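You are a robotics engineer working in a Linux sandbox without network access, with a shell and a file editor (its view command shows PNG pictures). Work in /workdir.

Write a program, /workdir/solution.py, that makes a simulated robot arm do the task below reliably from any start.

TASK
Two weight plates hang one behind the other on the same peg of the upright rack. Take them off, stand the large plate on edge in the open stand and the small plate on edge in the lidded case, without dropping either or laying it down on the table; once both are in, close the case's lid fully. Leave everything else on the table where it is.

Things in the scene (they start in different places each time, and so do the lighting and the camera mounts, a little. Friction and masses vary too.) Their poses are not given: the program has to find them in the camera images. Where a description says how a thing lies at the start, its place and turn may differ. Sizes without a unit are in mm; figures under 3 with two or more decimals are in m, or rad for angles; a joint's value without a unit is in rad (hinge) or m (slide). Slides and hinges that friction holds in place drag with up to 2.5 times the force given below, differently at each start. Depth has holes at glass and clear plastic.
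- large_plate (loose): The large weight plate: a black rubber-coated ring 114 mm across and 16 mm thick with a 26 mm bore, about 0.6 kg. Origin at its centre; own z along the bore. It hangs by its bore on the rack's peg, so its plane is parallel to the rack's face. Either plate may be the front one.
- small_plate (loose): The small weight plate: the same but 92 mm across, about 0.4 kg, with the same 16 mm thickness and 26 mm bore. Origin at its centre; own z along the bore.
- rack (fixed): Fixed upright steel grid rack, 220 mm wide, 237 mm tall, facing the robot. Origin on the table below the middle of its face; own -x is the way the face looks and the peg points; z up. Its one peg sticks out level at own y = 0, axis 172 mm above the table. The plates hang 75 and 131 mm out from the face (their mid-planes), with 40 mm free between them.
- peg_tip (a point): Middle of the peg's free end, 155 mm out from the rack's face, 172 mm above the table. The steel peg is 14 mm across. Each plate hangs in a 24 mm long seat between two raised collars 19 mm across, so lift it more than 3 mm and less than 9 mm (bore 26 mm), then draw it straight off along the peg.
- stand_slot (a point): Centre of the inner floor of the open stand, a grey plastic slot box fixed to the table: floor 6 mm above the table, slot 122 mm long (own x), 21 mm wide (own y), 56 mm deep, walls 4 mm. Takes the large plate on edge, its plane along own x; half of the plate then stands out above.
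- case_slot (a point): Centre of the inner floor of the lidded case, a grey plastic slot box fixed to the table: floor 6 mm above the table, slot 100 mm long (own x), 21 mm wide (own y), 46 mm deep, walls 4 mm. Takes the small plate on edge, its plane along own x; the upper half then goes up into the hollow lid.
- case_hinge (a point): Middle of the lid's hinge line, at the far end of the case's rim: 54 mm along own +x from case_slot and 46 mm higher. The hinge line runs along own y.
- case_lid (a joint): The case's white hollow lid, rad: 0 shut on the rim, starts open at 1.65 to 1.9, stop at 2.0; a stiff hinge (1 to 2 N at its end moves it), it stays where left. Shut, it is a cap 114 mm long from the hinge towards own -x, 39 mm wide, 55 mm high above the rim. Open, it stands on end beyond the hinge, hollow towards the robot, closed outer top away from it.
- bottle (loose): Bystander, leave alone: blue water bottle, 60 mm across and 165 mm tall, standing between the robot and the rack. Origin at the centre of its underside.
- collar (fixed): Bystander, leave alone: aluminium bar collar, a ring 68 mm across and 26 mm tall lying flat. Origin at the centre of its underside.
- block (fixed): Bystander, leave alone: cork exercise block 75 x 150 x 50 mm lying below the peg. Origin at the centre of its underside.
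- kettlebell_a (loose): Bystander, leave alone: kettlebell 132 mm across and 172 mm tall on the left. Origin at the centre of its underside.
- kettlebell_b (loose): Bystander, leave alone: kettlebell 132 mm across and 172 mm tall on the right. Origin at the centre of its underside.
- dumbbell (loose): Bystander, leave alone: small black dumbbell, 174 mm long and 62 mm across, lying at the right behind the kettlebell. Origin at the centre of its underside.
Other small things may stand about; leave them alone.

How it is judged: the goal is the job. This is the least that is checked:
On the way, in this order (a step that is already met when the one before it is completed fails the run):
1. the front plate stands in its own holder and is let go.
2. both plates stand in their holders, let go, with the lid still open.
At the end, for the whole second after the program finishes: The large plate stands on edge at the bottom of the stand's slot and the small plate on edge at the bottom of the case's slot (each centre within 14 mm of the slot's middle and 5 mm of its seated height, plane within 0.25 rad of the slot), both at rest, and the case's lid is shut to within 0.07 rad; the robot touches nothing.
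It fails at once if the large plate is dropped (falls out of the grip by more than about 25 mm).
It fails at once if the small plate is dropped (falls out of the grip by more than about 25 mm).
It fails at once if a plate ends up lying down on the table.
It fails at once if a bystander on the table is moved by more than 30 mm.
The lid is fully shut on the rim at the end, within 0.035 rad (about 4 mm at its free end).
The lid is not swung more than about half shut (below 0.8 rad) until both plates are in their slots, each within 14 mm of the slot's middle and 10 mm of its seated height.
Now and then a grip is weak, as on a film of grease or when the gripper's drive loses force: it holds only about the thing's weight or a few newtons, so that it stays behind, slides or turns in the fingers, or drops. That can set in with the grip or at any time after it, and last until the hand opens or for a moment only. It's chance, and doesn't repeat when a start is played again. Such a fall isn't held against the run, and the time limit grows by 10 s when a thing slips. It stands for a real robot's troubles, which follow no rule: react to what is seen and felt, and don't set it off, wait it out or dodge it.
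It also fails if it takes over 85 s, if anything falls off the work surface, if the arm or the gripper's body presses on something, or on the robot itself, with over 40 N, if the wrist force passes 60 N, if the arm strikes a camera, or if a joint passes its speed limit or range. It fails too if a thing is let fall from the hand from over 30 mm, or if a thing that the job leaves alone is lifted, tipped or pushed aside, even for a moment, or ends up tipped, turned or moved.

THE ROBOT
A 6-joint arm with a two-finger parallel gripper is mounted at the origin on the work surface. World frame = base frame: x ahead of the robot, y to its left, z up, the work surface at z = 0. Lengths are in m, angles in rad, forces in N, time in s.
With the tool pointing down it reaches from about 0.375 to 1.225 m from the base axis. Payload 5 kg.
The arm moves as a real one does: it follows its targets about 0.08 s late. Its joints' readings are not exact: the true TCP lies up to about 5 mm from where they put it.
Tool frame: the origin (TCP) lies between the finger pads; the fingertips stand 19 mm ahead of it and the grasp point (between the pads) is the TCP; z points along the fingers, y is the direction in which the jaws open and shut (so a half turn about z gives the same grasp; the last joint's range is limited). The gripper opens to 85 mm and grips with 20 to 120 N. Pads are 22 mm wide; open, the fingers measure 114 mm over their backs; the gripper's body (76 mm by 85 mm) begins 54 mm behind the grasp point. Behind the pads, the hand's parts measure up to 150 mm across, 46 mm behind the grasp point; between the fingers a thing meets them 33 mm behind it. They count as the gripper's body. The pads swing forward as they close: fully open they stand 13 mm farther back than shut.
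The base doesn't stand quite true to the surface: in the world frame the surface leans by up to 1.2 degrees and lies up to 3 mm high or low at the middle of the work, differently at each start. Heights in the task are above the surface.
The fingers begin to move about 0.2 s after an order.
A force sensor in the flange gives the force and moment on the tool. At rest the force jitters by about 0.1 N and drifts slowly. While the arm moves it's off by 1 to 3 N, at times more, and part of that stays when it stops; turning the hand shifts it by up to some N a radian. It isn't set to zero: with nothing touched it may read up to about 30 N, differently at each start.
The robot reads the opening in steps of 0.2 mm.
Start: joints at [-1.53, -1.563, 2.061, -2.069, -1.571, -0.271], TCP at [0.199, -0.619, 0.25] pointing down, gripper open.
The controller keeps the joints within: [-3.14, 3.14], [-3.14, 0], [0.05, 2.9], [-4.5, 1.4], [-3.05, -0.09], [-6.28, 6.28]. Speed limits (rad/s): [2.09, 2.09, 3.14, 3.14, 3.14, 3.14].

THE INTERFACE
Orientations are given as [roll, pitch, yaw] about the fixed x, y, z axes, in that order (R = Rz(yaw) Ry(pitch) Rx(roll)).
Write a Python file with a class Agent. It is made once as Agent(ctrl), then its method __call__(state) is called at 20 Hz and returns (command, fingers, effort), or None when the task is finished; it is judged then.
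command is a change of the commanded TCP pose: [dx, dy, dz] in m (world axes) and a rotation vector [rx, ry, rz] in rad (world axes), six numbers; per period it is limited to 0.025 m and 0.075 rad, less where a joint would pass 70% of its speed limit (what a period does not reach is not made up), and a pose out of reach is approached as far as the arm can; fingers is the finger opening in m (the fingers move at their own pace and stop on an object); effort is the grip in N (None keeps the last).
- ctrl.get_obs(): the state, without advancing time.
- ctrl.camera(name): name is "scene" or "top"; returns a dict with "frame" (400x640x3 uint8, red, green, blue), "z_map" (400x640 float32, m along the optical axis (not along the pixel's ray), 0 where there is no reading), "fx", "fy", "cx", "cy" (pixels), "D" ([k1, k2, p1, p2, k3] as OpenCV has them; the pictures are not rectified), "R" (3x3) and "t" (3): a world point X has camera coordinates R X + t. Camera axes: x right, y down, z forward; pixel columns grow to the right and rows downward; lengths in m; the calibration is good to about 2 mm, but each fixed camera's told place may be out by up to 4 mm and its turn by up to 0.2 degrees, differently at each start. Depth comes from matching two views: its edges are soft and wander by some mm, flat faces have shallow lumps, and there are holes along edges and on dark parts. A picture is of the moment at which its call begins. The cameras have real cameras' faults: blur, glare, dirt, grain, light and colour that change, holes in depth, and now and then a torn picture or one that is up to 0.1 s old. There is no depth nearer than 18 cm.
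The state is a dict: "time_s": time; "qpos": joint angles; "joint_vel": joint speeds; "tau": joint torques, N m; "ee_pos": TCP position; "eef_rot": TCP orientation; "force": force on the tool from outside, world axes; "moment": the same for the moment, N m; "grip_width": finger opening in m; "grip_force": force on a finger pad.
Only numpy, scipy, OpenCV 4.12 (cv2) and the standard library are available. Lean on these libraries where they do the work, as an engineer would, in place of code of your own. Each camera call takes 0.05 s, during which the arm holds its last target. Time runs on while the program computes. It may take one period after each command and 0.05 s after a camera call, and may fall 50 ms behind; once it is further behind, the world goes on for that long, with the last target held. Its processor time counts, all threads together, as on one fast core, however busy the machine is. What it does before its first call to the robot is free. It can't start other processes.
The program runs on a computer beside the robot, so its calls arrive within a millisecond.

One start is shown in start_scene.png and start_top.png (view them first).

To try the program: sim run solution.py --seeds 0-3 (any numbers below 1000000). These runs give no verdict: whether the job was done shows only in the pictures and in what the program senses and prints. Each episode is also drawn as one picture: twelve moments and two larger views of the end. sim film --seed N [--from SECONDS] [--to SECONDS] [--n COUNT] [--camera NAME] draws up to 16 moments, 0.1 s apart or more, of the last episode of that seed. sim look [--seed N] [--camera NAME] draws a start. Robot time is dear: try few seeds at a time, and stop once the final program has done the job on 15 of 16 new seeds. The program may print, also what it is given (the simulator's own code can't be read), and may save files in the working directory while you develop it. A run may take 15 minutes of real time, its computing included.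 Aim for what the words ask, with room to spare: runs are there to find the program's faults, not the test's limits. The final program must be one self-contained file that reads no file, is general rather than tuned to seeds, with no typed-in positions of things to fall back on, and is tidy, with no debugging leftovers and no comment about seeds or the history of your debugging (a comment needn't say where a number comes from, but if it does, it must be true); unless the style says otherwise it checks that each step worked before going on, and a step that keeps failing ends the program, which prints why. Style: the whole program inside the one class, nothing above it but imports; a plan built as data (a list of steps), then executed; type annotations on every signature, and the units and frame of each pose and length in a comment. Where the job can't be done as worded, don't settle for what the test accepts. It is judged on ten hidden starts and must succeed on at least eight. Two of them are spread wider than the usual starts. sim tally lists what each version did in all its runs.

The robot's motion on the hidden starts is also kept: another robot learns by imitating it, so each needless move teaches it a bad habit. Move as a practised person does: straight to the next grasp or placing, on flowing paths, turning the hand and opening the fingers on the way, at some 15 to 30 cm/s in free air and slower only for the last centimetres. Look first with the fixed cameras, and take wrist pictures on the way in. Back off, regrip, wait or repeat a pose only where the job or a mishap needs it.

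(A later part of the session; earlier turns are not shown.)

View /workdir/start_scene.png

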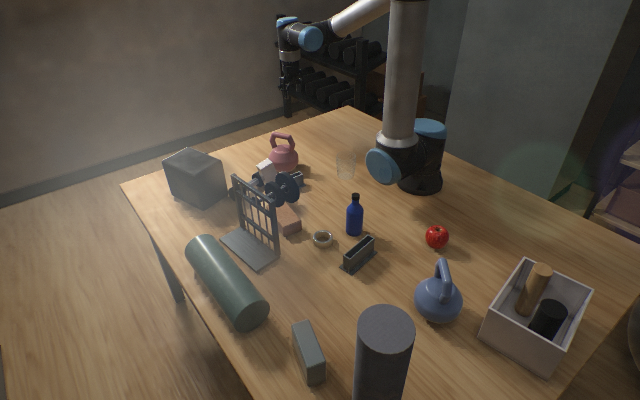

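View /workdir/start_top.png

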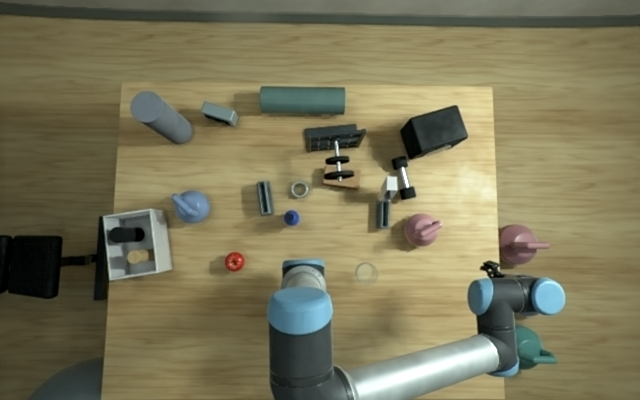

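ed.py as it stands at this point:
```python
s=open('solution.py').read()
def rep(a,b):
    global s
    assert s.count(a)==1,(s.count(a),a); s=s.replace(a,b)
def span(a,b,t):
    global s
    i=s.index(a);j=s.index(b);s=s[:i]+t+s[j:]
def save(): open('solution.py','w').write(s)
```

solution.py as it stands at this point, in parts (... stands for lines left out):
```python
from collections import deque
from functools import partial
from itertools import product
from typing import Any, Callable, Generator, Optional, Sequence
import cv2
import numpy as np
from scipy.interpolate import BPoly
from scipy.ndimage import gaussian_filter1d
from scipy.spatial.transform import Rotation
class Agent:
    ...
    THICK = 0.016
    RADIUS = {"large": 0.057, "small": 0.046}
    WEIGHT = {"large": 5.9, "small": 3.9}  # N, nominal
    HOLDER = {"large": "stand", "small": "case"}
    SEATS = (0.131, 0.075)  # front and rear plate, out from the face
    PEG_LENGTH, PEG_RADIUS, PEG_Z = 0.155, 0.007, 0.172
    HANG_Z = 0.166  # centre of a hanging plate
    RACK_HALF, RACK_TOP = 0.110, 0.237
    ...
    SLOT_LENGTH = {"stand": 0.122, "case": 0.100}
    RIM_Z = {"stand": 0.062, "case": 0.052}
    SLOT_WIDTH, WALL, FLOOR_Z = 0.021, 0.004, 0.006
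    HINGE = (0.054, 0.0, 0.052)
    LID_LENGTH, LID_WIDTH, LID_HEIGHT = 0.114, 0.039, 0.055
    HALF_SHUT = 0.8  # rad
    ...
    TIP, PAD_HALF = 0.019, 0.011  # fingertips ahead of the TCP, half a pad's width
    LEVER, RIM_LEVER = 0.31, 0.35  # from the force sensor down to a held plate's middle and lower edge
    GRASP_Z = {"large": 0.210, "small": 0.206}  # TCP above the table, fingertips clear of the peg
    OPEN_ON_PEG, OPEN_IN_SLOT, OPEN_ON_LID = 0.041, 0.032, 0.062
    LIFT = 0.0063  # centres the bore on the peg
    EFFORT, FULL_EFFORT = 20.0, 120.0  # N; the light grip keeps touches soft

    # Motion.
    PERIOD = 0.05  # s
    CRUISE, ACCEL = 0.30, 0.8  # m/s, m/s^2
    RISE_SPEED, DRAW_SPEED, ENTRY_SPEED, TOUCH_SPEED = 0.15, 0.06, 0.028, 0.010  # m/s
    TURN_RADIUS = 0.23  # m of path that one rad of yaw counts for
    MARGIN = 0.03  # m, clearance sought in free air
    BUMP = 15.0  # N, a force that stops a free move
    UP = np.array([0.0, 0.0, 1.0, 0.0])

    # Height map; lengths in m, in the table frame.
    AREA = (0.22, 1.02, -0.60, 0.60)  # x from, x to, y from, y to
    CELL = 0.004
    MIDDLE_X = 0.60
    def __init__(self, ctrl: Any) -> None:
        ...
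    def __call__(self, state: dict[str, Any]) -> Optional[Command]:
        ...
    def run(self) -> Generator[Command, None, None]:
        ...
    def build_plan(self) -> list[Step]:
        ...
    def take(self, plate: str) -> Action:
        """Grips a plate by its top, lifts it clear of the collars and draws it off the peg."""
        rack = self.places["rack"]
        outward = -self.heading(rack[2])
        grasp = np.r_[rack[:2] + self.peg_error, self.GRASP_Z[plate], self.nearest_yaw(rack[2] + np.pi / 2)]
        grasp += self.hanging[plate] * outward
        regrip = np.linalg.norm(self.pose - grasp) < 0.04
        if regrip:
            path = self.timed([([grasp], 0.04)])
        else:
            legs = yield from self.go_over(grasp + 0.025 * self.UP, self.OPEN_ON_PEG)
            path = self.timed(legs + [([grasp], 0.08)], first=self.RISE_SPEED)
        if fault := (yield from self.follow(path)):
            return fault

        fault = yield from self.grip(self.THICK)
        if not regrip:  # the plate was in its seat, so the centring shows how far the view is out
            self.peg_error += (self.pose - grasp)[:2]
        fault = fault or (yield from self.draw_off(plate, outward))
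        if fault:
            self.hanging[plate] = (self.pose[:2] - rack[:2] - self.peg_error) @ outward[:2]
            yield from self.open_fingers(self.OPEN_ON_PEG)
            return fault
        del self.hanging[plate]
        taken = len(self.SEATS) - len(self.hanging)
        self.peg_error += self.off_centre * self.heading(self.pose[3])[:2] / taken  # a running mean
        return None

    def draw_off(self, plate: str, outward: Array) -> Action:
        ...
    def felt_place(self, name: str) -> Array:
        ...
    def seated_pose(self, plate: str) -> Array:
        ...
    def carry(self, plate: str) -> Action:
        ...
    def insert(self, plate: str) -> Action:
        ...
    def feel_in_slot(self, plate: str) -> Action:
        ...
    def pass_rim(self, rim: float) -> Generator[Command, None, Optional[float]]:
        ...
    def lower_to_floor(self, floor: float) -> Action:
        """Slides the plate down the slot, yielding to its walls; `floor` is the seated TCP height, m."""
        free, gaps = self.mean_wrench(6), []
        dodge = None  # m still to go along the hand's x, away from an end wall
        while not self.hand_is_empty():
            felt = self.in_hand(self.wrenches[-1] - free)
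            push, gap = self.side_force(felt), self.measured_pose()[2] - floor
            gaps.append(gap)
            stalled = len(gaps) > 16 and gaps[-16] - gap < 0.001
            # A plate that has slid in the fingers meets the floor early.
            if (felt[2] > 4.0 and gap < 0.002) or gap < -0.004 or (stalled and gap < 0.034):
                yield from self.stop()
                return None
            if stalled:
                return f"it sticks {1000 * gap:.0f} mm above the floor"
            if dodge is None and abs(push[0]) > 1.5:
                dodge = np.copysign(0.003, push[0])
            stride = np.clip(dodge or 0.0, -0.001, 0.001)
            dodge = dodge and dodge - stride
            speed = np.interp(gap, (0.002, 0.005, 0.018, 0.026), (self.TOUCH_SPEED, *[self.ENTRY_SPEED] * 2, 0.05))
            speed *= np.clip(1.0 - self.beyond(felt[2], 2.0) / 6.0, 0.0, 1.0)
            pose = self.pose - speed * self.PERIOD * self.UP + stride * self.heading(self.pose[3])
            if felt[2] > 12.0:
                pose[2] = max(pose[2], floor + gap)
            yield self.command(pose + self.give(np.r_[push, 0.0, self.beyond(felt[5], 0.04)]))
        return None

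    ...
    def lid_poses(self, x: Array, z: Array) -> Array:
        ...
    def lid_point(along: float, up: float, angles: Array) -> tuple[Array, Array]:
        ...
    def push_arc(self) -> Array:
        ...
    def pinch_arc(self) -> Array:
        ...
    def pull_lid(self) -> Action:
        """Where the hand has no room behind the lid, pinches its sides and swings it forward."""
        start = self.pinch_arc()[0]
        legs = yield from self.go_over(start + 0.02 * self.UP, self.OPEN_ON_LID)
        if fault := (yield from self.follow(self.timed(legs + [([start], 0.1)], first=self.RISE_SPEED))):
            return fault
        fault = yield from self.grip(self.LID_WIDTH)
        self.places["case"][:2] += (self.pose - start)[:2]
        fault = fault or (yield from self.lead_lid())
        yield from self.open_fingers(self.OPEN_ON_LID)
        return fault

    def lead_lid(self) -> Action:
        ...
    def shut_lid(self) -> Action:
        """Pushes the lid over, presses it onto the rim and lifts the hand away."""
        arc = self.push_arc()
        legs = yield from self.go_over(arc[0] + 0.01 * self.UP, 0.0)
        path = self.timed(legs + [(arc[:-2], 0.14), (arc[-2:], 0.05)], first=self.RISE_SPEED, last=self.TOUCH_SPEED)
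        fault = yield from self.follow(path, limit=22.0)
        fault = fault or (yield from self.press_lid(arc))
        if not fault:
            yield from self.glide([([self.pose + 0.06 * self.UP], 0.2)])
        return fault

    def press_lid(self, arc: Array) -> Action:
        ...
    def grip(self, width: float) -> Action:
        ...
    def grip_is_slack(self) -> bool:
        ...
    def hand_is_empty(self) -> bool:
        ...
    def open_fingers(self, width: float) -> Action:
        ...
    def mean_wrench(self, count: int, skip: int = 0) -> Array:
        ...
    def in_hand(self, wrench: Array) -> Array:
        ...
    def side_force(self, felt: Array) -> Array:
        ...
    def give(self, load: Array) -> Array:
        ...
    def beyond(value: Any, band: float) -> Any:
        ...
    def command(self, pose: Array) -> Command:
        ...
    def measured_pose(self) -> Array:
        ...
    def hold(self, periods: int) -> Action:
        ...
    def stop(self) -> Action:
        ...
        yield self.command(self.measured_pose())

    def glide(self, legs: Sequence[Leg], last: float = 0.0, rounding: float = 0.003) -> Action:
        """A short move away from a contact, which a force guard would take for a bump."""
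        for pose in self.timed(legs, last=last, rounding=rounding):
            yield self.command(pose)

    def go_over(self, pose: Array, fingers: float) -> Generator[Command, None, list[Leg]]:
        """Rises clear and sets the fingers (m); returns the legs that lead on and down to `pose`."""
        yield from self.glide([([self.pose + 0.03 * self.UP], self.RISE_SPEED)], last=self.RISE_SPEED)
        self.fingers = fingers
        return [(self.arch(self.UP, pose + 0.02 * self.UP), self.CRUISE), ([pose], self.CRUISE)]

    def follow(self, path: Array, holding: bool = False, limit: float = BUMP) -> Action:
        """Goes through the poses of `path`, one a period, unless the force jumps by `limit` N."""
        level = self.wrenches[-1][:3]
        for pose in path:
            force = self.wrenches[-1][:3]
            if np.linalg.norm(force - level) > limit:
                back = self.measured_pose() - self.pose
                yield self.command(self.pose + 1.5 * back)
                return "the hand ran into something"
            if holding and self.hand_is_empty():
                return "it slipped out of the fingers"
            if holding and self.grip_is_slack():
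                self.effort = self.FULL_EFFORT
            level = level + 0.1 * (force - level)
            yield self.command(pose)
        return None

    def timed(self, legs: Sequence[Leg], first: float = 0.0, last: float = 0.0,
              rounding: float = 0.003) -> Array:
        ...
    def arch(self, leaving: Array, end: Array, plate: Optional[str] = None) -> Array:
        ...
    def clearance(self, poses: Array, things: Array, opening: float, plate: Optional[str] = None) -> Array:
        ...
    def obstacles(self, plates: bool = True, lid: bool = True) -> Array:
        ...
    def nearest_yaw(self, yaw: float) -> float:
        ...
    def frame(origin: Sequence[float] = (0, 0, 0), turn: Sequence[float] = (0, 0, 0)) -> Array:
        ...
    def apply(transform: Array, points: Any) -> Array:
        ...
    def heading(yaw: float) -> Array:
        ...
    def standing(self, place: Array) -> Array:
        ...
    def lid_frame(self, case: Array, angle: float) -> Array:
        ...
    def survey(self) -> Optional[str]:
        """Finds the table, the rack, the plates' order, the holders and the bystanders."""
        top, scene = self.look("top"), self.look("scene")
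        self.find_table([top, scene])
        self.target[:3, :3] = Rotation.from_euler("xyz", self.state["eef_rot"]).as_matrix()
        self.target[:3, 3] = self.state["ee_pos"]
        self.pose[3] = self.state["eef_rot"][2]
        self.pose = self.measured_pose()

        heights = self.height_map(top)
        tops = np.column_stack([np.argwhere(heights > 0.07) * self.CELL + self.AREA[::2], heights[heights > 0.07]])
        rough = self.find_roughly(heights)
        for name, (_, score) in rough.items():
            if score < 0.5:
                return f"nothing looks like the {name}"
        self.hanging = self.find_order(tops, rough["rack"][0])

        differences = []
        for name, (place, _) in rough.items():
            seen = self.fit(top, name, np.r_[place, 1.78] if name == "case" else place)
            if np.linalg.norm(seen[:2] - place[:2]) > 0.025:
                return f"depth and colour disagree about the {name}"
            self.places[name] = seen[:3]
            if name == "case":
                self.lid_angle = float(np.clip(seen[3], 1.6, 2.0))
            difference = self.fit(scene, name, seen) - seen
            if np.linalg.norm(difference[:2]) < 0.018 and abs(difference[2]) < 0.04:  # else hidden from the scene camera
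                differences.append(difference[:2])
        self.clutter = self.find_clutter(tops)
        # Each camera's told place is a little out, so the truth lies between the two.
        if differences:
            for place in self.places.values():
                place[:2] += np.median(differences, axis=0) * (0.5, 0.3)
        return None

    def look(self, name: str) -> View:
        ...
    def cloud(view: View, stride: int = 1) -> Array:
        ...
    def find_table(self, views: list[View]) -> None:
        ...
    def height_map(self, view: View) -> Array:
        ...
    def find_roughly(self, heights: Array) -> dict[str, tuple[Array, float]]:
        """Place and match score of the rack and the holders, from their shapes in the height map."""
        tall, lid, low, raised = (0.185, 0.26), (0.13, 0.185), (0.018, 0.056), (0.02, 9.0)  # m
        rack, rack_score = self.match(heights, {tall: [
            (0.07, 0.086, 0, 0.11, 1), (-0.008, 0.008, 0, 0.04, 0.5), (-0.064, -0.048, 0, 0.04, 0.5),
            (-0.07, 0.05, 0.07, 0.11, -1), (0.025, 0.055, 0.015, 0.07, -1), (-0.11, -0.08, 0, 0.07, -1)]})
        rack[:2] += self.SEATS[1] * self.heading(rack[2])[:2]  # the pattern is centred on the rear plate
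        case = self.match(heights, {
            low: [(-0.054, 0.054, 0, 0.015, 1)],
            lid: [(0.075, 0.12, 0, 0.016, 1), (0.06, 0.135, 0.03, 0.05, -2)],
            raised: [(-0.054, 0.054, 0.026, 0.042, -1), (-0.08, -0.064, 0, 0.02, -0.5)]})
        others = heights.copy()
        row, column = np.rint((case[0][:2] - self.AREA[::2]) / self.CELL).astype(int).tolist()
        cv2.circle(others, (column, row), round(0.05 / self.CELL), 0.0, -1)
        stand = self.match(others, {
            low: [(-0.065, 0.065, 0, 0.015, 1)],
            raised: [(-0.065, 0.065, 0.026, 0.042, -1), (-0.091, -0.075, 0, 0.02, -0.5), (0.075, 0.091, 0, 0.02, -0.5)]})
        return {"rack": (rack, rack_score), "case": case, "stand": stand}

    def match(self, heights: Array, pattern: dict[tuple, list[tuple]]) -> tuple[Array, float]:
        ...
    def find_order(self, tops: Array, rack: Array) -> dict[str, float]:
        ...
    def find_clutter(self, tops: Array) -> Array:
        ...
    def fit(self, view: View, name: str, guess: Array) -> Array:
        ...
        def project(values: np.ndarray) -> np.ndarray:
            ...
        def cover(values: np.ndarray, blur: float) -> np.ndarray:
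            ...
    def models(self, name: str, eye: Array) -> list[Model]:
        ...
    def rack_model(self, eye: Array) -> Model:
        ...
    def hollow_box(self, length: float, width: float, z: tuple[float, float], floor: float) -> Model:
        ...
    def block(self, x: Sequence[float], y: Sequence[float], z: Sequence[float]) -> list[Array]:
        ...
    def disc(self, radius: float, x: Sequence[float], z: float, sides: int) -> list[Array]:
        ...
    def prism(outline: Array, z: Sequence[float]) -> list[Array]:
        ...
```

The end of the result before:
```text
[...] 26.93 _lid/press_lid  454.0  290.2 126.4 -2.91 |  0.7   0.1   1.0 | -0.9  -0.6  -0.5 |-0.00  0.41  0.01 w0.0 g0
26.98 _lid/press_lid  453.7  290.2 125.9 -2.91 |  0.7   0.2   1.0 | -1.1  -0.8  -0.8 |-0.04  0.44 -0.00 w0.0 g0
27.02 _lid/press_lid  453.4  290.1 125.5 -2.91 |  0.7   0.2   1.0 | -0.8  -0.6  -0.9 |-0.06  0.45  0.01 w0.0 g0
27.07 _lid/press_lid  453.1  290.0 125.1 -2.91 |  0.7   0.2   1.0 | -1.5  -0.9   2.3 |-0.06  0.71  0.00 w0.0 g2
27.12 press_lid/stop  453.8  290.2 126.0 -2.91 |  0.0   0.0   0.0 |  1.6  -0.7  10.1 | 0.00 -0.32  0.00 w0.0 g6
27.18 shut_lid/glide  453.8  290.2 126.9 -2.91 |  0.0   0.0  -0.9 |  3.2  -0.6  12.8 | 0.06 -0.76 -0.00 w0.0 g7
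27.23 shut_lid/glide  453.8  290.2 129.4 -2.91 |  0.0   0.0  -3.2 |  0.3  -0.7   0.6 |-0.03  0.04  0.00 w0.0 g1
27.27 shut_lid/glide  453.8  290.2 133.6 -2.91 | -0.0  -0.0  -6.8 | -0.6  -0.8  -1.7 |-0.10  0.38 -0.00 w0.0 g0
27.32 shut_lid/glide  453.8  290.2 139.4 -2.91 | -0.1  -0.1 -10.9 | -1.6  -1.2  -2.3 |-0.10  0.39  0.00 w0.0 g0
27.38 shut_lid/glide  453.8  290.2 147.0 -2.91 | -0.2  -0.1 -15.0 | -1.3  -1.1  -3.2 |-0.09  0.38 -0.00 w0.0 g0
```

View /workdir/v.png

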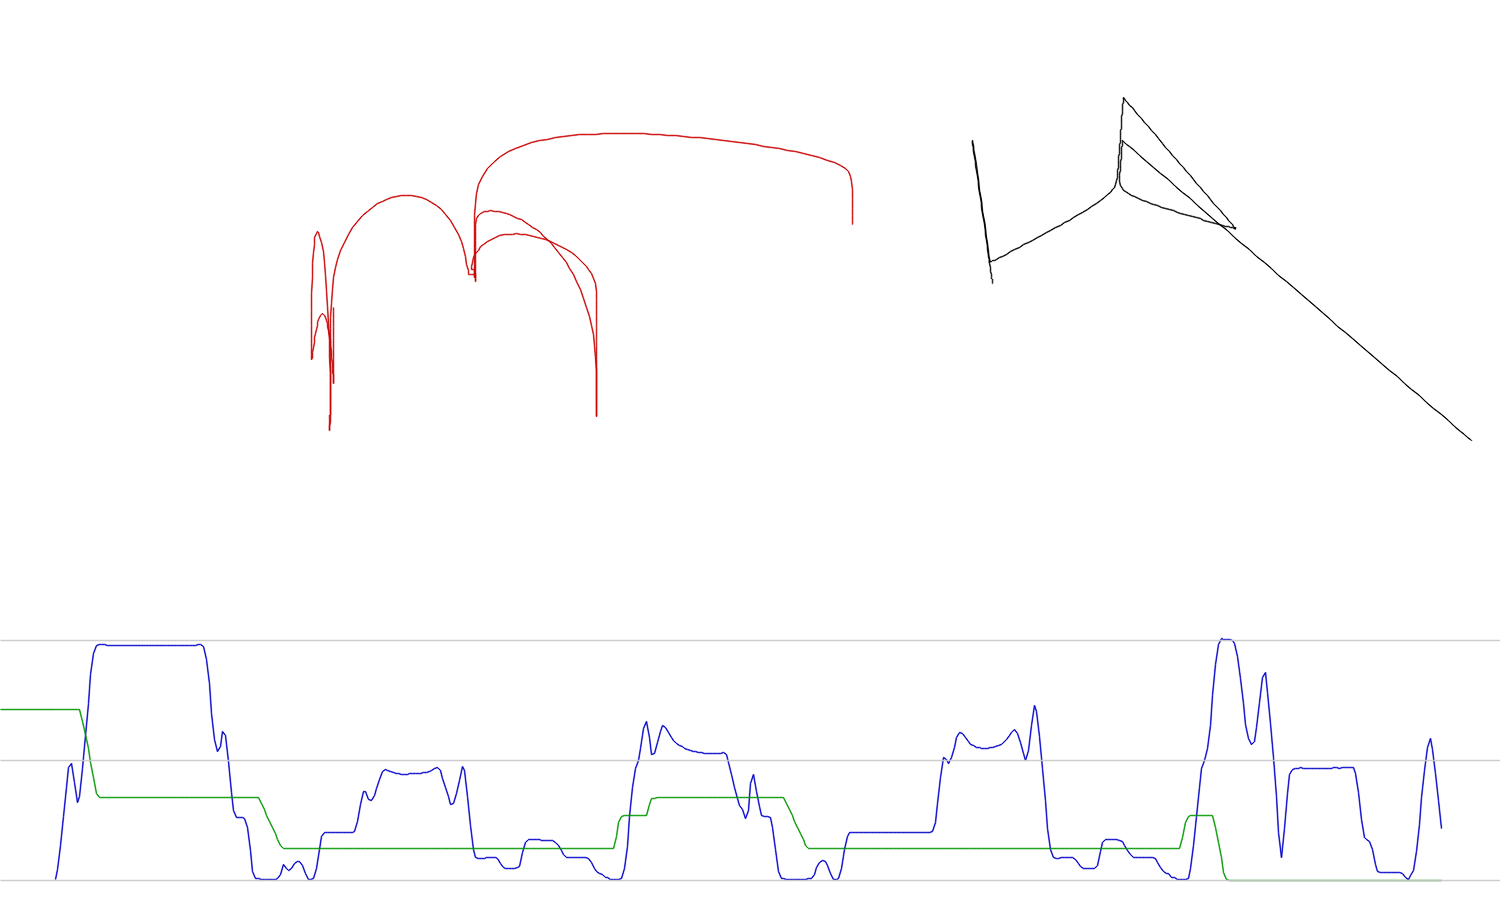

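```bash
cd /workdir; python3 - <<'E'
from ed import *
rep("felt[2] > 4.0 and gap < 0.002","felt[2] > 4.0 and gap < 0.005")
rep("speed = np.interp(gap, (0.002, 0.005, 0.018, 0.026), (self.TOUCH_SPEED, *[self.ENTRY_SPEED] * 2, 0.05))",
"speed = np.interp(gap, (0.003, 0.006, 0.018, 0.026),\n                              (self.TOUCH_SPEED, self.ENTRY_SPEED, self.ENTRY_SPEED, 0.05))")
span("    def go_over","    def follow(",'''    def go_over(self, pose: Array, fingers: float, onward: list[Leg], last: float = 0.0) -> Action:
        """Rises clear, sets the fingers (m) on the way, comes down to `pose` and flows into `onward`."""
        first = self.RISE_SPEED if self.pose[2] < 0.22 else 0.0
        if first:
            yield from self.glide([([self.pose + 0.03 * self.UP], first)], last=first)
        self.fingers = fingers
        route = np.vstack([self.arch(self.UP, pose + 0.02 * self.UP), pose])
        return (yield from self.follow(self.timed([(route, self.CRUISE), *onward], first, last)))

''')
rep('''            path = self.timed([([grasp], 0.04)])
        else:
            legs = yield from self.go_over(grasp + 0.025 * self.UP, self.OPEN_ON_PEG)
            path = self.timed(legs + [([grasp], 0.08)], first=self.RISE_SPEED)
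        if fault := (yield from self.follow(path)):
''','''            fault = yield from self.follow(self.timed([([grasp], 0.04)]))
        else:
            fault = yield from self.go_over(grasp + 0.025 * self.UP, self.OPEN_ON_PEG, [([grasp], 0.08)])
        if fault:
''')
rep('''        legs = yield from self.go_over(start + 0.02 * self.UP, self.OPEN_ON_LID)
        if fault := (yield from self.follow(self.timed(legs + [([start], 0.1)], first=self.RISE_SPEED))):
''','''        if fault := (yield from self.go_over(start + 0.02 * self.UP, self.OPEN_ON_LID, [([start], 0.1)])):
''')
rep('''        legs = yield from self.go_over(arc[0] + 0.01 * self.UP, 0.0)
        path = self.timed(legs + [(arc[:-2], 0.14), (arc[-2:], 0.05)], first=self.RISE_SPEED, last=self.TOUCH_SPEED)
        fault = yield from self.follow(path, limit=22.0)
''','''        swing = [(arc[:-2], 0.14), (arc[-2:], 0.05)]
        fault = yield from self.go_over(arc[0] + 0.01 * self.UP, 0.0, swing, last=self.TOUCH_SPEED)
''')
rep("BUMP = 15.0  # N, a force that stops a free move","BUMP = 18.0  # N, a jump in force that stops a move")
rep('''            if np.linalg.norm(difference[:2]) < 0.018 and abs(difference[2]) < 0.04:  # else hidden from the scene camera
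''','''            # A thing hidden from the scene camera fits far off, and is left out.
            if np.linalg.norm(difference[:2]) < 0.018 and abs(difference[2]) < 0.04:
''')
rep('''            raised: [(-0.065, 0.065, 0.026, 0.042, -1), (-0.091, -0.075, 0, 0.02, -0.5), (0.075, 0.091, 0, 0.02, -0.5)]})''','''            raised: [(-0.065, 0.065, 0.026, 0.042, -1), (-0.091, -0.075, 0, 0.02, -0.5),
                     (0.075, 0.091, 0, 0.02, -0.5)]})''')
save()
E
awk 'length>120{print FILENAME": "FNR}' solution.py; sed -n 1,470p solution.py
```

```text
from collections import deque
from functools import partial
from itertools import product
from typing import Any, Callable, Generator, Optional, Sequence

import cv2
import numpy as np
from scipy.interpolate import BPoly
from scipy.ndimage import gaussian_filter1d
from scipy.spatial.transform import Rotation


class Agent:
    """Takes two weight plates off a peg, stands them in their holders and shuts the case.

    The fixed cameras find the rack and the holders once; touch does the rest.

    Lengths are in m, angles in rad, forces in N, moments in N m and times in s throughout.
    The table frame is the world frame leaned and raised onto the measured work surface.
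    A "place" is [x, y, yaw] of a thing standing on the surface, in the table frame.
    A "pose" is [x, y, z, yaw] of the TCP in the table frame, the fingers pointing down.
    The hand's axes are the table's turned by that yaw: the jaws open along y, z is up.
    """

    Array = np.ndarray
    View = dict[str, Any]
    Model = list[list[Array]]  # groups of faces that share a colour, from far to near
    Command = tuple[Array, float, float]
    Action = Generator[Command, None, Optional[str]]  # ends with None, or with what went wrong
    Leg = tuple[Any, float]  # poses to pass through, top speed in m/s
    Step = tuple[str, Callable[[], Action], int]  # name, action, tries

    # Plates and rack; lengths in m, in the rack's frame.
    THICK = 0.016
    RADIUS = {"large": 0.057, "small": 0.046}
    WEIGHT = {"large": 5.9, "small": 3.9}  # N, nominal
    HOLDER = {"large": "stand", "small": "case"}
    SEATS = (0.131, 0.075)  # front and rear plate, out from the face
    PEG_LENGTH, PEG_RADIUS, PEG_Z = 0.155, 0.007, 0.172
    HANG_Z = 0.166  # centre of a hanging plate
    RACK_HALF, RACK_TOP = 0.110, 0.237

    # Holders; lengths in m, in the holder's frame.
    SLOT_LENGTH = {"stand": 0.122, "case": 0.100}
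    RIM_Z = {"stand": 0.062, "case": 0.052}
    SLOT_WIDTH, WALL, FLOOR_Z = 0.021, 0.004, 0.006
    HINGE = (0.054, 0.0, 0.052)
    LID_LENGTH, LID_WIDTH, LID_HEIGHT = 0.114, 0.039, 0.055
    HALF_SHUT = 0.8  # rad

    # Hand; lengths in m.
    TIP, PAD_HALF = 0.019, 0.011  # fingertips ahead of the TCP, half a pad's width
    LEVER, RIM_LEVER = 0.31, 0.35  # from the force sensor down to a held plate's middle and lower edge
    GRASP_Z = {"large": 0.210, "small": 0.206}  # TCP above the table, fingertips clear of the peg
    OPEN_ON_PEG, OPEN_IN_SLOT, OPEN_ON_LID = 0.041, 0.032, 0.062
    LIFT = 0.0063  # centres the bore on the peg
    EFFORT, FULL_EFFORT = 20.0, 120.0  # N; the light grip keeps touches soft

    # Motion.
    PERIOD = 0.05  # s
    CRUISE, ACCEL = 0.30, 0.8  # m/s, m/s^2
    RISE_SPEED, DRAW_SPEED, ENTRY_SPEED, TOUCH_SPEED = 0.15, 0.06, 0.028, 0.010  # m/s
    TURN_RADIUS = 0.23  # m of path that one rad of yaw counts for
    MARGIN = 0.03  # m, clearance sought in free air
    BUMP = 18.0  # N, a jump in force that stops a move
    UP = np.array([0.0, 0.0, 1.0, 0.0])

    # Height map; lengths in m, in the table frame.
    AREA = (0.22, 1.02, -0.60, 0.60)  # x from, x to, y from, y to
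    CELL = 0.004
    MIDDLE_X = 0.60

    def __init__(self, ctrl: Any) -> None:
        cv2.setNumThreads(1)
        self.ctrl = ctrl
        self.state: dict[str, Any] = {}
        self.wrenches: deque = deque(maxlen=60)  # recent [force, moment], world axes
        self.table = np.eye(4)  # table frame in the world frame
        self.target = np.eye(4)  # commanded TCP in the world frame
        self.pose = np.zeros(4)  # commanded pose
        self.fingers = 0.085  # commanded opening, m
        self.effort = self.EFFORT  # N
        self.places: dict[str, np.ndarray] = {}  # of the rack, the stand and the case, as seen
        self.lid_angle = 0.0  # rad
        self.hanging: dict[str, float] = {}  # plates on the peg, front first: m out from the face
        self.clutter = np.zeros((0, 3))  # tops of the bystanders, m, table frame
        self.peg_error = np.zeros(2)  # from where the peg is seen to where the hand feels it, m, table frame
        self.empty = np.zeros(6)  # the wrench just before the last grip, world axes
        self.off_centre = 0.0  # held plate's centre from the TCP, m along the hand's x
        self.program = self.run()

    def __call__(self, state: dict[str, Any]) -> Optional[Command]:
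        self.state = state
        self.wrenches.append(np.r_[state["force"], state["moment"]])
        return next(self.program, None)

    # ------------------------------------------------------------------ the plan

    def run(self) -> Generator[Command, None, None]:
        """Looks, builds the plan and works through it."""
        for _ in range(3):
            fault = self.survey()
            if not fault:
                break
        else:
            print(f"Giving up on finding the things: {fault}.")
            return
        for name, action, tries in self.build_plan():
            for _ in range(tries):
                fault = yield from action()
                if not fault:
                    break
                print(f"Could not {name}: {fault}.")
            else:
                print(f"Giving up: unable to {name}.")
                return
        print("Both plates are in their holders and the lid is shut.")

    def build_plan(self) -> list[Step]:
        plan: list[Agent.Step] = []
        for plate in self.hanging:
            holder = self.HOLDER[plate]
            plan += [
                (f"take the {plate} plate off the peg", partial(self.take, plate), 6),
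                (f"carry the {plate} plate to the {holder}", partial(self.carry, plate), 1),
                (f"lower the {plate} plate into the {holder}", partial(self.insert, plate), 1),
                (f"let go of the {plate} plate", partial(self.open_fingers, self.OPEN_IN_SLOT), 2),
            ]
        things = self.obstacles(plates=False, lid=False)
        room = self.clearance(self.push_arc(), things, 0.0).min()
        if room < min(0.010, self.clearance(self.pinch_arc(), things, self.OPEN_ON_LID).min()):
            plan.append(("pull the lid out of its corner", self.pull_lid, 3))
        return plan + [("shut the lid", self.shut_lid, 3)]

    # ------------------------------------------------------------------ plates

    def take(self, plate: str) -> Action:
        """Grips a plate by its top, lifts it clear of the collars and draws it off the peg."""
        rack = self.places["rack"]
        outward = -self.heading(rack[2])
        grasp = np.r_[rack[:2] + self.peg_error, self.GRASP_Z[plate], self.nearest_yaw(rack[2] + np.pi / 2)]
        grasp += self.hanging[plate] * outward
        regrip = np.linalg.norm(self.pose - grasp) < 0.04
        if regrip:
            fault = yield from self.follow(self.timed([([grasp], 0.04)]))
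        else:
            fault = yield from self.go_over(grasp + 0.025 * self.UP, self.OPEN_ON_PEG, [([grasp], 0.08)])
        if fault:
            return fault

        fault = yield from self.grip(self.THICK)
        if not regrip:  # the plate was in its seat, so the centring shows how far the view is out
            self.peg_error += (self.pose - grasp)[:2]
        fault = fault or (yield from self.draw_off(plate, outward))
        if fault:
            self.hanging[plate] = (self.pose[:2] - rack[:2] - self.peg_error) @ outward[:2]
            yield from self.open_fingers(self.OPEN_ON_PEG)
            return fault
        del self.hanging[plate]
        taken = len(self.SEATS) - len(self.hanging)
        self.peg_error += self.off_centre * self.heading(self.pose[3])[:2] / taken  # a running mean
        return None

    def draw_off(self, plate: str, outward: Array) -> Action:
        """Lifts and weighs the gripped plate and draws it off; its moment shows how it sits in the hand."""
        yield from self.glide([([self.pose + self.LIFT * self.UP], 0.025)])
        yield from self.hold(4)
        loaded = self.mean_wrench(3)
        weight = -self.in_hand(loaded - self.empty)[2]
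        if not 0.55 < weight / self.WEIGHT[plate] < 2.0:
            return f"it does not hang free in the fingers ({weight:.1f} N)"

        travel = self.PEG_LENGTH + self.THICK / 2 + 0.010 - self.hanging[plate]
        path = self.timed([([self.pose + travel * outward], self.DRAW_SPEED)], last=self.DRAW_SPEED)
        moments, borne = [], 0
        for stride in np.diff(np.vstack([self.pose, path]), axis=0):
            felt = self.in_hand(self.wrenches[-1] - loaded)
            push = self.side_force(felt)
            borne = borne + 1 if felt[2] > 0.7 * weight else 0
            if abs(push[1]) > 4.0 or borne >= 3 or self.grip_is_slack():
                yield from self.stop()
                return "it slipped or caught on the peg"
            moments.append(self.in_hand(self.wrenches[-1] - self.empty)[4])
            give = self.give(np.array([push[0], 0.0, self.beyond(felt[2], 3.0), 0.0]))
            yield self.command(self.pose + stride + give)
        self.off_centre = float(np.clip(np.median(moments) / weight, -0.012, 0.012))
        return None

    def felt_place(self, name: str) -> Array:
        """A thing's place as the arm meets it; the holders share part of the error felt at the peg."""
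        return self.places[name] + np.r_[self.peg_error, 0.0] * (1.0 if name == "rack" else 0.7)

    def seated_pose(self, plate: str) -> Array:
        """The pose at which the held plate stands in the middle of its slot."""
        slot = self.felt_place(self.HOLDER[plate])
        yaw = self.nearest_yaw(slot[2])
        z = self.FLOOR_Z + self.RADIUS[plate] + self.GRASP_Z[plate] - self.HANG_Z
        return np.r_[slot[:2], z, yaw] - self.off_centre * self.heading(yaw)

    def carry(self, plate: str) -> Action:
        """Swings the plate from the peg's tip to just above its slot, without stopping."""
        rim = self.seated_pose(plate) + (self.RIM_Z[self.HOLDER[plate]] - self.FLOOR_Z) * self.UP
        route = self.arch(-self.heading(self.places["rack"][2]), rim + 0.035 * self.UP, plate)
        path = self.timed([(route, self.CRUISE), ([rim + 0.016 * self.UP], self.CRUISE)],
                          first=self.DRAW_SPEED, last=self.ENTRY_SPEED)
        fault = yield from self.follow(path, holding=True)
        over_slot = np.linalg.norm((self.pose - rim)[:2]) < 0.01
        return None if over_slot and self.hand_is_empty() else fault

    def insert(self, plate: str) -> Action:
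        """Lowers the plate to the slot's floor, stepping sideways if it lands on a wall."""
        holder, aim = self.HOLDER[plate], self.seated_pose(plate)
        depth = self.RIM_Z[holder] - self.FLOOR_Z
        rim, across = aim[2] + depth, self.heading(aim[3] + np.pi / 2)
        side = yield from self.pass_rim(rim)
        for offset in np.copysign(0.004, -(side or 0.0)) * np.array([1, -1, 2, -2, 3, -3]):  # m across the slot
            if side is None:
                break
            rim = max(rim, self.pose[2] - 0.001)  # higher if the plate has slid in the fingers
            beside = np.r_[(aim + offset * across)[:2], self.pose[2] + 0.002, aim[3]]
            yield from self.glide([([self.pose + 0.002 * self.UP, beside], 0.03)], rounding=0.0005)
            side = yield from self.pass_rim(rim)
        if side is not None:
            return "it keeps landing on the rim"
        self.places[holder][:2] += (self.pose - aim)[:2]
        if fault := (yield from self.lower_to_floor(rim - depth)):
            return fault
        return (yield from self.feel_in_slot(plate)) if self.hand_is_empty() else None

    def feel_in_slot(self, plate: str) -> Action:
        """After the plate has slipped out over its slot, feels whether it stands there."""
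        yield from self.open_fingers(self.OPEN_ON_PEG)
        fault = yield from self.follow(self.timed([([self.seated_pose(plate)], self.ENTRY_SPEED)]), limit=6.0)
        fault = fault or (yield from self.grip(self.THICK))
        return fault and f"it slipped out of the fingers and is not in the slot ({fault})"

    def pass_rim(self, rim: float) -> Generator[Command, None, Optional[float]]:
        """Goes down past `rim`, the TCP height (m, table frame) at which the plate enters the slot.

        Returns None if nothing is in the way, else where it touched, in m along the hand's y.
        """
        while self.pose[2] > rim - 0.004 and not self.hand_is_empty():
            if self.in_hand(self.wrenches[-1] - self.mean_wrench(4, skip=2))[2] > 4.0:
                free = self.mean_wrench(8, skip=2)
                yield from self.stop()
                felt = self.in_hand(self.mean_wrench(2) - free)
                return float((felt[3] - self.RIM_LEVER * felt[1]) / max(felt[2], 1.0))
            speed = self.ENTRY_SPEED if self.pose[2] > rim + 0.002 else 1.5 * self.TOUCH_SPEED
            yield self.command(self.pose - speed * self.PERIOD * self.UP)
        return None

    def lower_to_floor(self, floor: float) -> Action:
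        """Slides the plate down the slot, yielding to its walls; `floor` is the seated TCP height, m."""
        free, gaps = self.mean_wrench(6), []
        dodge = None  # m still to go along the hand's x, away from an end wall
        while not self.hand_is_empty():
            felt = self.in_hand(self.wrenches[-1] - free)
            push, gap = self.side_force(felt), self.measured_pose()[2] - floor
            gaps.append(gap)
            stalled = len(gaps) > 16 and gaps[-16] - gap < 0.001
            # A plate that has slid in the fingers meets the floor early.
            if (felt[2] > 4.0 and gap < 0.005) or gap < -0.004 or (stalled and gap < 0.034):
                yield from self.stop()
                return None
            if stalled:
                return f"it sticks {1000 * gap:.0f} mm above the floor"
            if dodge is None and abs(push[0]) > 1.5:
                dodge = np.copysign(0.003, push[0])
            stride = np.clip(dodge or 0.0, -0.001, 0.001)
            dodge = dodge and dodge - stride
            speed = np.interp(gap, (0.003, 0.006, 0.018, 0.026),
                              (self.TOUCH_SPEED, self.ENTRY_SPEED, self.ENTRY_SPEED, 0.05))
            speed *= np.clip(1.0 - self.beyond(felt[2], 2.0) / 6.0, 0.0, 1.0)
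            pose = self.pose - speed * self.PERIOD * self.UP + stride * self.heading(self.pose[3])
            if felt[2] > 12.0:
                pose[2] = max(pose[2], floor + gap)
            yield self.command(pose + self.give(np.r_[push, 0.0, self.beyond(felt[5], 0.04)]))
        return None

    # ------------------------------------------------------------------ lid

    def lid_poses(self, x: Array, z: Array) -> Array:
        """Poses over the case's middle line, at x and z (m) from the hinge in the case's axes."""
        case = self.felt_place("case")
        origin = np.r_[case[:2], 0.0, self.nearest_yaw(case[2])]
        return origin + np.outer(x + self.HINGE[0], self.heading(case[2])) + np.outer(z + self.HINGE[2], self.UP)

    @staticmethod
    def lid_point(along: float, up: float, angles: Array) -> tuple[Array, Array]:
        """x and z (m, case's axes, from the hinge) of a point of the lid as it swings."""
        return up * np.sin(angles) - along * np.cos(angles), up * np.cos(angles) + along * np.sin(angles)

    def push_arc(self) -> Array:
        """Poses in which the shut fingers push on the lid's top, from behind it to nearly shut."""
        angles = np.linspace(self.lid_angle + 0.14, 0.07, 40)
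        x, z = self.lid_point(0.094, self.LID_HEIGHT, angles)
        overhang, _ = self.lid_point(self.LID_LENGTH, self.LID_HEIGHT, angles)
        return self.lid_poses(np.maximum(x, overhang) + self.PAD_HALF, z + self.TIP)

    def pinch_arc(self) -> Array:
        """Poses that lead the lid by its free end to about half shut."""
        return self.lid_poses(*self.lid_point(0.102, 0.040, np.linspace(self.lid_angle, self.HALF_SHUT, 20)))

    def pull_lid(self) -> Action:
        """Where the hand has no room behind the lid, pinches its sides and swings it forward."""
        start = self.pinch_arc()[0]
        if fault := (yield from self.go_over(start + 0.02 * self.UP, self.OPEN_ON_LID, [([start], 0.1)])):
            return fault
        fault = yield from self.grip(self.LID_WIDTH)
        self.places["case"][:2] += (self.pose - start)[:2]
        fault = fault or (yield from self.lead_lid())
        yield from self.open_fingers(self.OPEN_ON_LID)
        return fault

    def lead_lid(self) -> Action:
        """Swings the pinched lid, yielding to its hinge, and keeps track of how far open it may still be."""
        strides = np.diff(np.vstack([self.pose, self.timed([(self.pinch_arc(), 0.1)])]), axis=0)
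        for stride, angle in zip(strides, np.linspace(self.lid_angle, self.HALF_SHUT, len(strides))):
            force = self.in_hand(self.wrenches[-1] - self.empty)[:3]
            if self.state["grip_width"] < self.LID_WIDTH - 0.006 or np.linalg.norm(force) > 30.0:
                yield from self.stop()
                return "it does not follow the fingers"
            self.lid_angle = min(self.lid_angle, angle + 0.4)  # it can lag this much between the pads
            yield self.command(self.pose + stride + self.give(np.r_[self.beyond(force, 4.0), 0.0]))
        return None

    def shut_lid(self) -> Action:
        """Pushes the lid over, presses it onto the rim and lifts the hand away."""
        arc = self.push_arc()
        swing = [(arc[:-2], 0.14), (arc[-2:], 0.05)]
        fault = yield from self.go_over(arc[0] + 0.01 * self.UP, 0.0, swing, last=self.TOUCH_SPEED)
        fault = fault or (yield from self.press_lid(arc))
        if not fault:
            yield from self.glide([([self.pose + 0.06 * self.UP], 0.2)])
        return fault

    def press_lid(self, arc: Array) -> Action:
        """Goes on slowly from the end of `arc` until the lid is felt to meet the rim."""
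        onward = (arc[-1] - arc[-2]) / np.linalg.norm(arc[-1] - arc[-2])
        shut = self.HINGE[2] + self.LID_HEIGHT + self.TIP  # TCP height, m, table frame
        swinging = self.mean_wrench(3)
        while self.in_hand(self.wrenches[-1] - swinging)[2] < 9.0:
            if self.pose[2] < shut - 0.009:
                return "it was not felt under the fingers"
            yield self.command(self.pose + self.TOUCH_SPEED * self.PERIOD * onward)
        yield from self.stop()
        return None

    # ------------------------------------------------------------------ hand and touch

    def grip(self, width: float) -> Action:
        """Closes gently on a thing `width` m thick; the first pad to touch shows the way to its middle."""
        touched, to_go = False, 0.0  # m along the hand's y
        for tick in range(40):
            self.fingers = self.fingers - 0.003 if self.fingers > width else 0.0
            if not touched:
                self.empty = np.r_[self.mean_wrench(3, skip=1)[:3], self.mean_wrench(8, skip=1)[3:]]
            felt = self.in_hand(self.wrenches[-1] - self.empty)
            if not touched and tick > 3 and (abs(felt[3]) > 0.08 or self.state["grip_force"] > 1.0):
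                touched, to_go = True, np.sign(felt[3]) * max(self.state["grip_width"] - width, 0.0) / 2
            push = self.side_force(felt)[1]
            if touched and not to_go and not self.grip_is_slack() and abs(push) < 4.0:
                break
            stride = np.clip(to_go, -0.0025, 0.0025)
            to_go -= stride
            give = self.give(np.array([0.0, 2.0 * push, 0.0, 0.0]))
            yield self.command(self.pose + stride * self.heading(self.pose[3] + np.pi / 2) + give)
        if abs(self.state["grip_width"] - width) > 0.004:
            return f"the fingers stopped at {1000 * self.state['grip_width']:.0f} mm"
        return "the grip is slack" if self.grip_is_slack() else None

    def grip_is_slack(self) -> bool:
        return self.state["grip_force"] < 0.6 * self.EFFORT

    def hand_is_empty(self) -> bool:
        return self.state["grip_width"] < self.THICK / 2

    def open_fingers(self, width: float) -> Action:
        """Opens to `width` m and waits until the pads are clear."""
        self.fingers, self.effort = width, self.EFFORT
        for _ in range(20):
            yield self.command(self.pose)
            if self.state["grip_width"] > width - 0.008:
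                return None
        return "the fingers do not open"

    def mean_wrench(self, count: int, skip: int = 0) -> Array:
        """Mean of `count` readings before the latest `skip`, world axes."""
        return np.mean(list(self.wrenches)[::-1][skip:skip + count], axis=0)

    def in_hand(self, wrench: Array) -> Array:
        """[force, moment] from world axes to the hand's axes."""
        axes = self.table[:3, :3] @ self.frame(turn=(0, 0, self.pose[3]))[:3, :3]
        return (wrench.reshape(2, 3) @ axes).ravel()

    def side_force(self, felt: Array) -> Array:
        """Force along the hand's x and y, from the moment, which is far steadier than the force."""
        return self.beyond(np.array([-felt[4], felt[3]]) / self.LEVER, 0.5)

    def give(self, load: Array) -> Array:
        """One period's change of pose that yields to [fx, fy, fz, mz] in the hand's axes."""
        x, y, z, yaw = np.clip(load * (2.5e-5, 2.5e-5, 1e-5, 0.01), -0.001, 0.001)
        return x * self.heading(self.pose[3]) + y * self.heading(self.pose[3] + np.pi / 2) + (0, 0, z, yaw)

    @staticmethod
    def beyond(value: Any, band: float) -> Any:
        """The part of `value` outside +-`band`."""
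        return value - np.clip(value, -band, band)

    # ------------------------------------------------------------------ moving

    def command(self, pose: Array) -> Command:
        """The order that takes the commanded TCP to `pose`."""
        goal = self.table @ self.frame(pose[:3], (0, 0, pose[3])) @ self.frame(turn=(np.pi, 0, 0))
        turn = Rotation.from_matrix(goal[:3, :3] @ self.target[:3, :3].T).as_rotvec()
        change = np.r_[goal[:3, 3] - self.target[:3, 3], turn]
        self.pose, self.target = np.array(pose), goal
        return change, self.fingers, self.effort

    def measured_pose(self) -> Array:
        """Where the arm is, with the commanded yaw."""
        return np.r_[self.apply(np.linalg.inv(self.table), self.state["ee_pos"]), self.pose[3]]

    def hold(self, periods: int) -> Action:
        for _ in range(periods):
            yield self.command(self.pose)

    def stop(self) -> Action:
        """Pulls the target back to where the lagging arm is, so that it presses no further."""
        yield self.command(self.measured_pose())

    def glide(self, legs: Sequence[Leg], last: float = 0.0, rounding: float = 0.003) -> Action:
        """A short move away from a contact, which a force guard would take for a bump."""
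        for pose in self.timed(legs, last=last, rounding=rounding):
            yield self.command(pose)

    def go_over(self, pose: Array, fingers: float, onward: list[Leg], last: float = 0.0) -> Action:
        """Rises clear, sets the fingers (m) on the way, comes down to `pose` and flows into `onward`."""
        first = self.RISE_SPEED if self.pose[2] < 0.22 else 0.0
        if first:
            yield from self.glide([([self.pose + 0.03 * self.UP], first)], last=first)
        self.fingers = fingers
        route = np.vstack([self.arch(self.UP, pose + 0.02 * self.UP), pose])
        return (yield from self.follow(self.timed([(route, self.CRUISE), *onward], first, last)))

    def follow(self, path: Array, holding: bool = False, limit: float = BUMP) -> Action:
        """Goes through the poses of `path`, one a period, unless the force jumps by `limit` N."""
        level = self.wrenches[-1][:3]
        for pose in path:
            force = self.wrenches[-1][:3]
            if np.linalg.norm(force - level) > limit:
                back = self.measured_pose() - self.pose
                yield self.command(self.pose + 1.5 * back)
                return "the hand ran into something"
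            if holding and self.hand_is_empty():
                return "it slipped out of the fingers"
            if holding and self.grip_is_slack():
                self.effort = self.FULL_EFFORT
            level = level + 0.1 * (force - level)
            yield self.command(pose)
        return None

    def timed(self, legs: Sequence[Leg], first: float = 0.0, last: float = 0.0,
              rounding: float = 0.003) -> Array:
        """Poses, one a period, from the present one along `legs`.

        `first` and `last` are the speeds at the ends; corners are rounded over about `rounding` m.
        """
        scale = np.array([1.0, 1.0, 1.0, self.TURN_RADIUS])
        knots = np.vstack([self.pose, *(poses for poses, _ in legs)]) * scale
```

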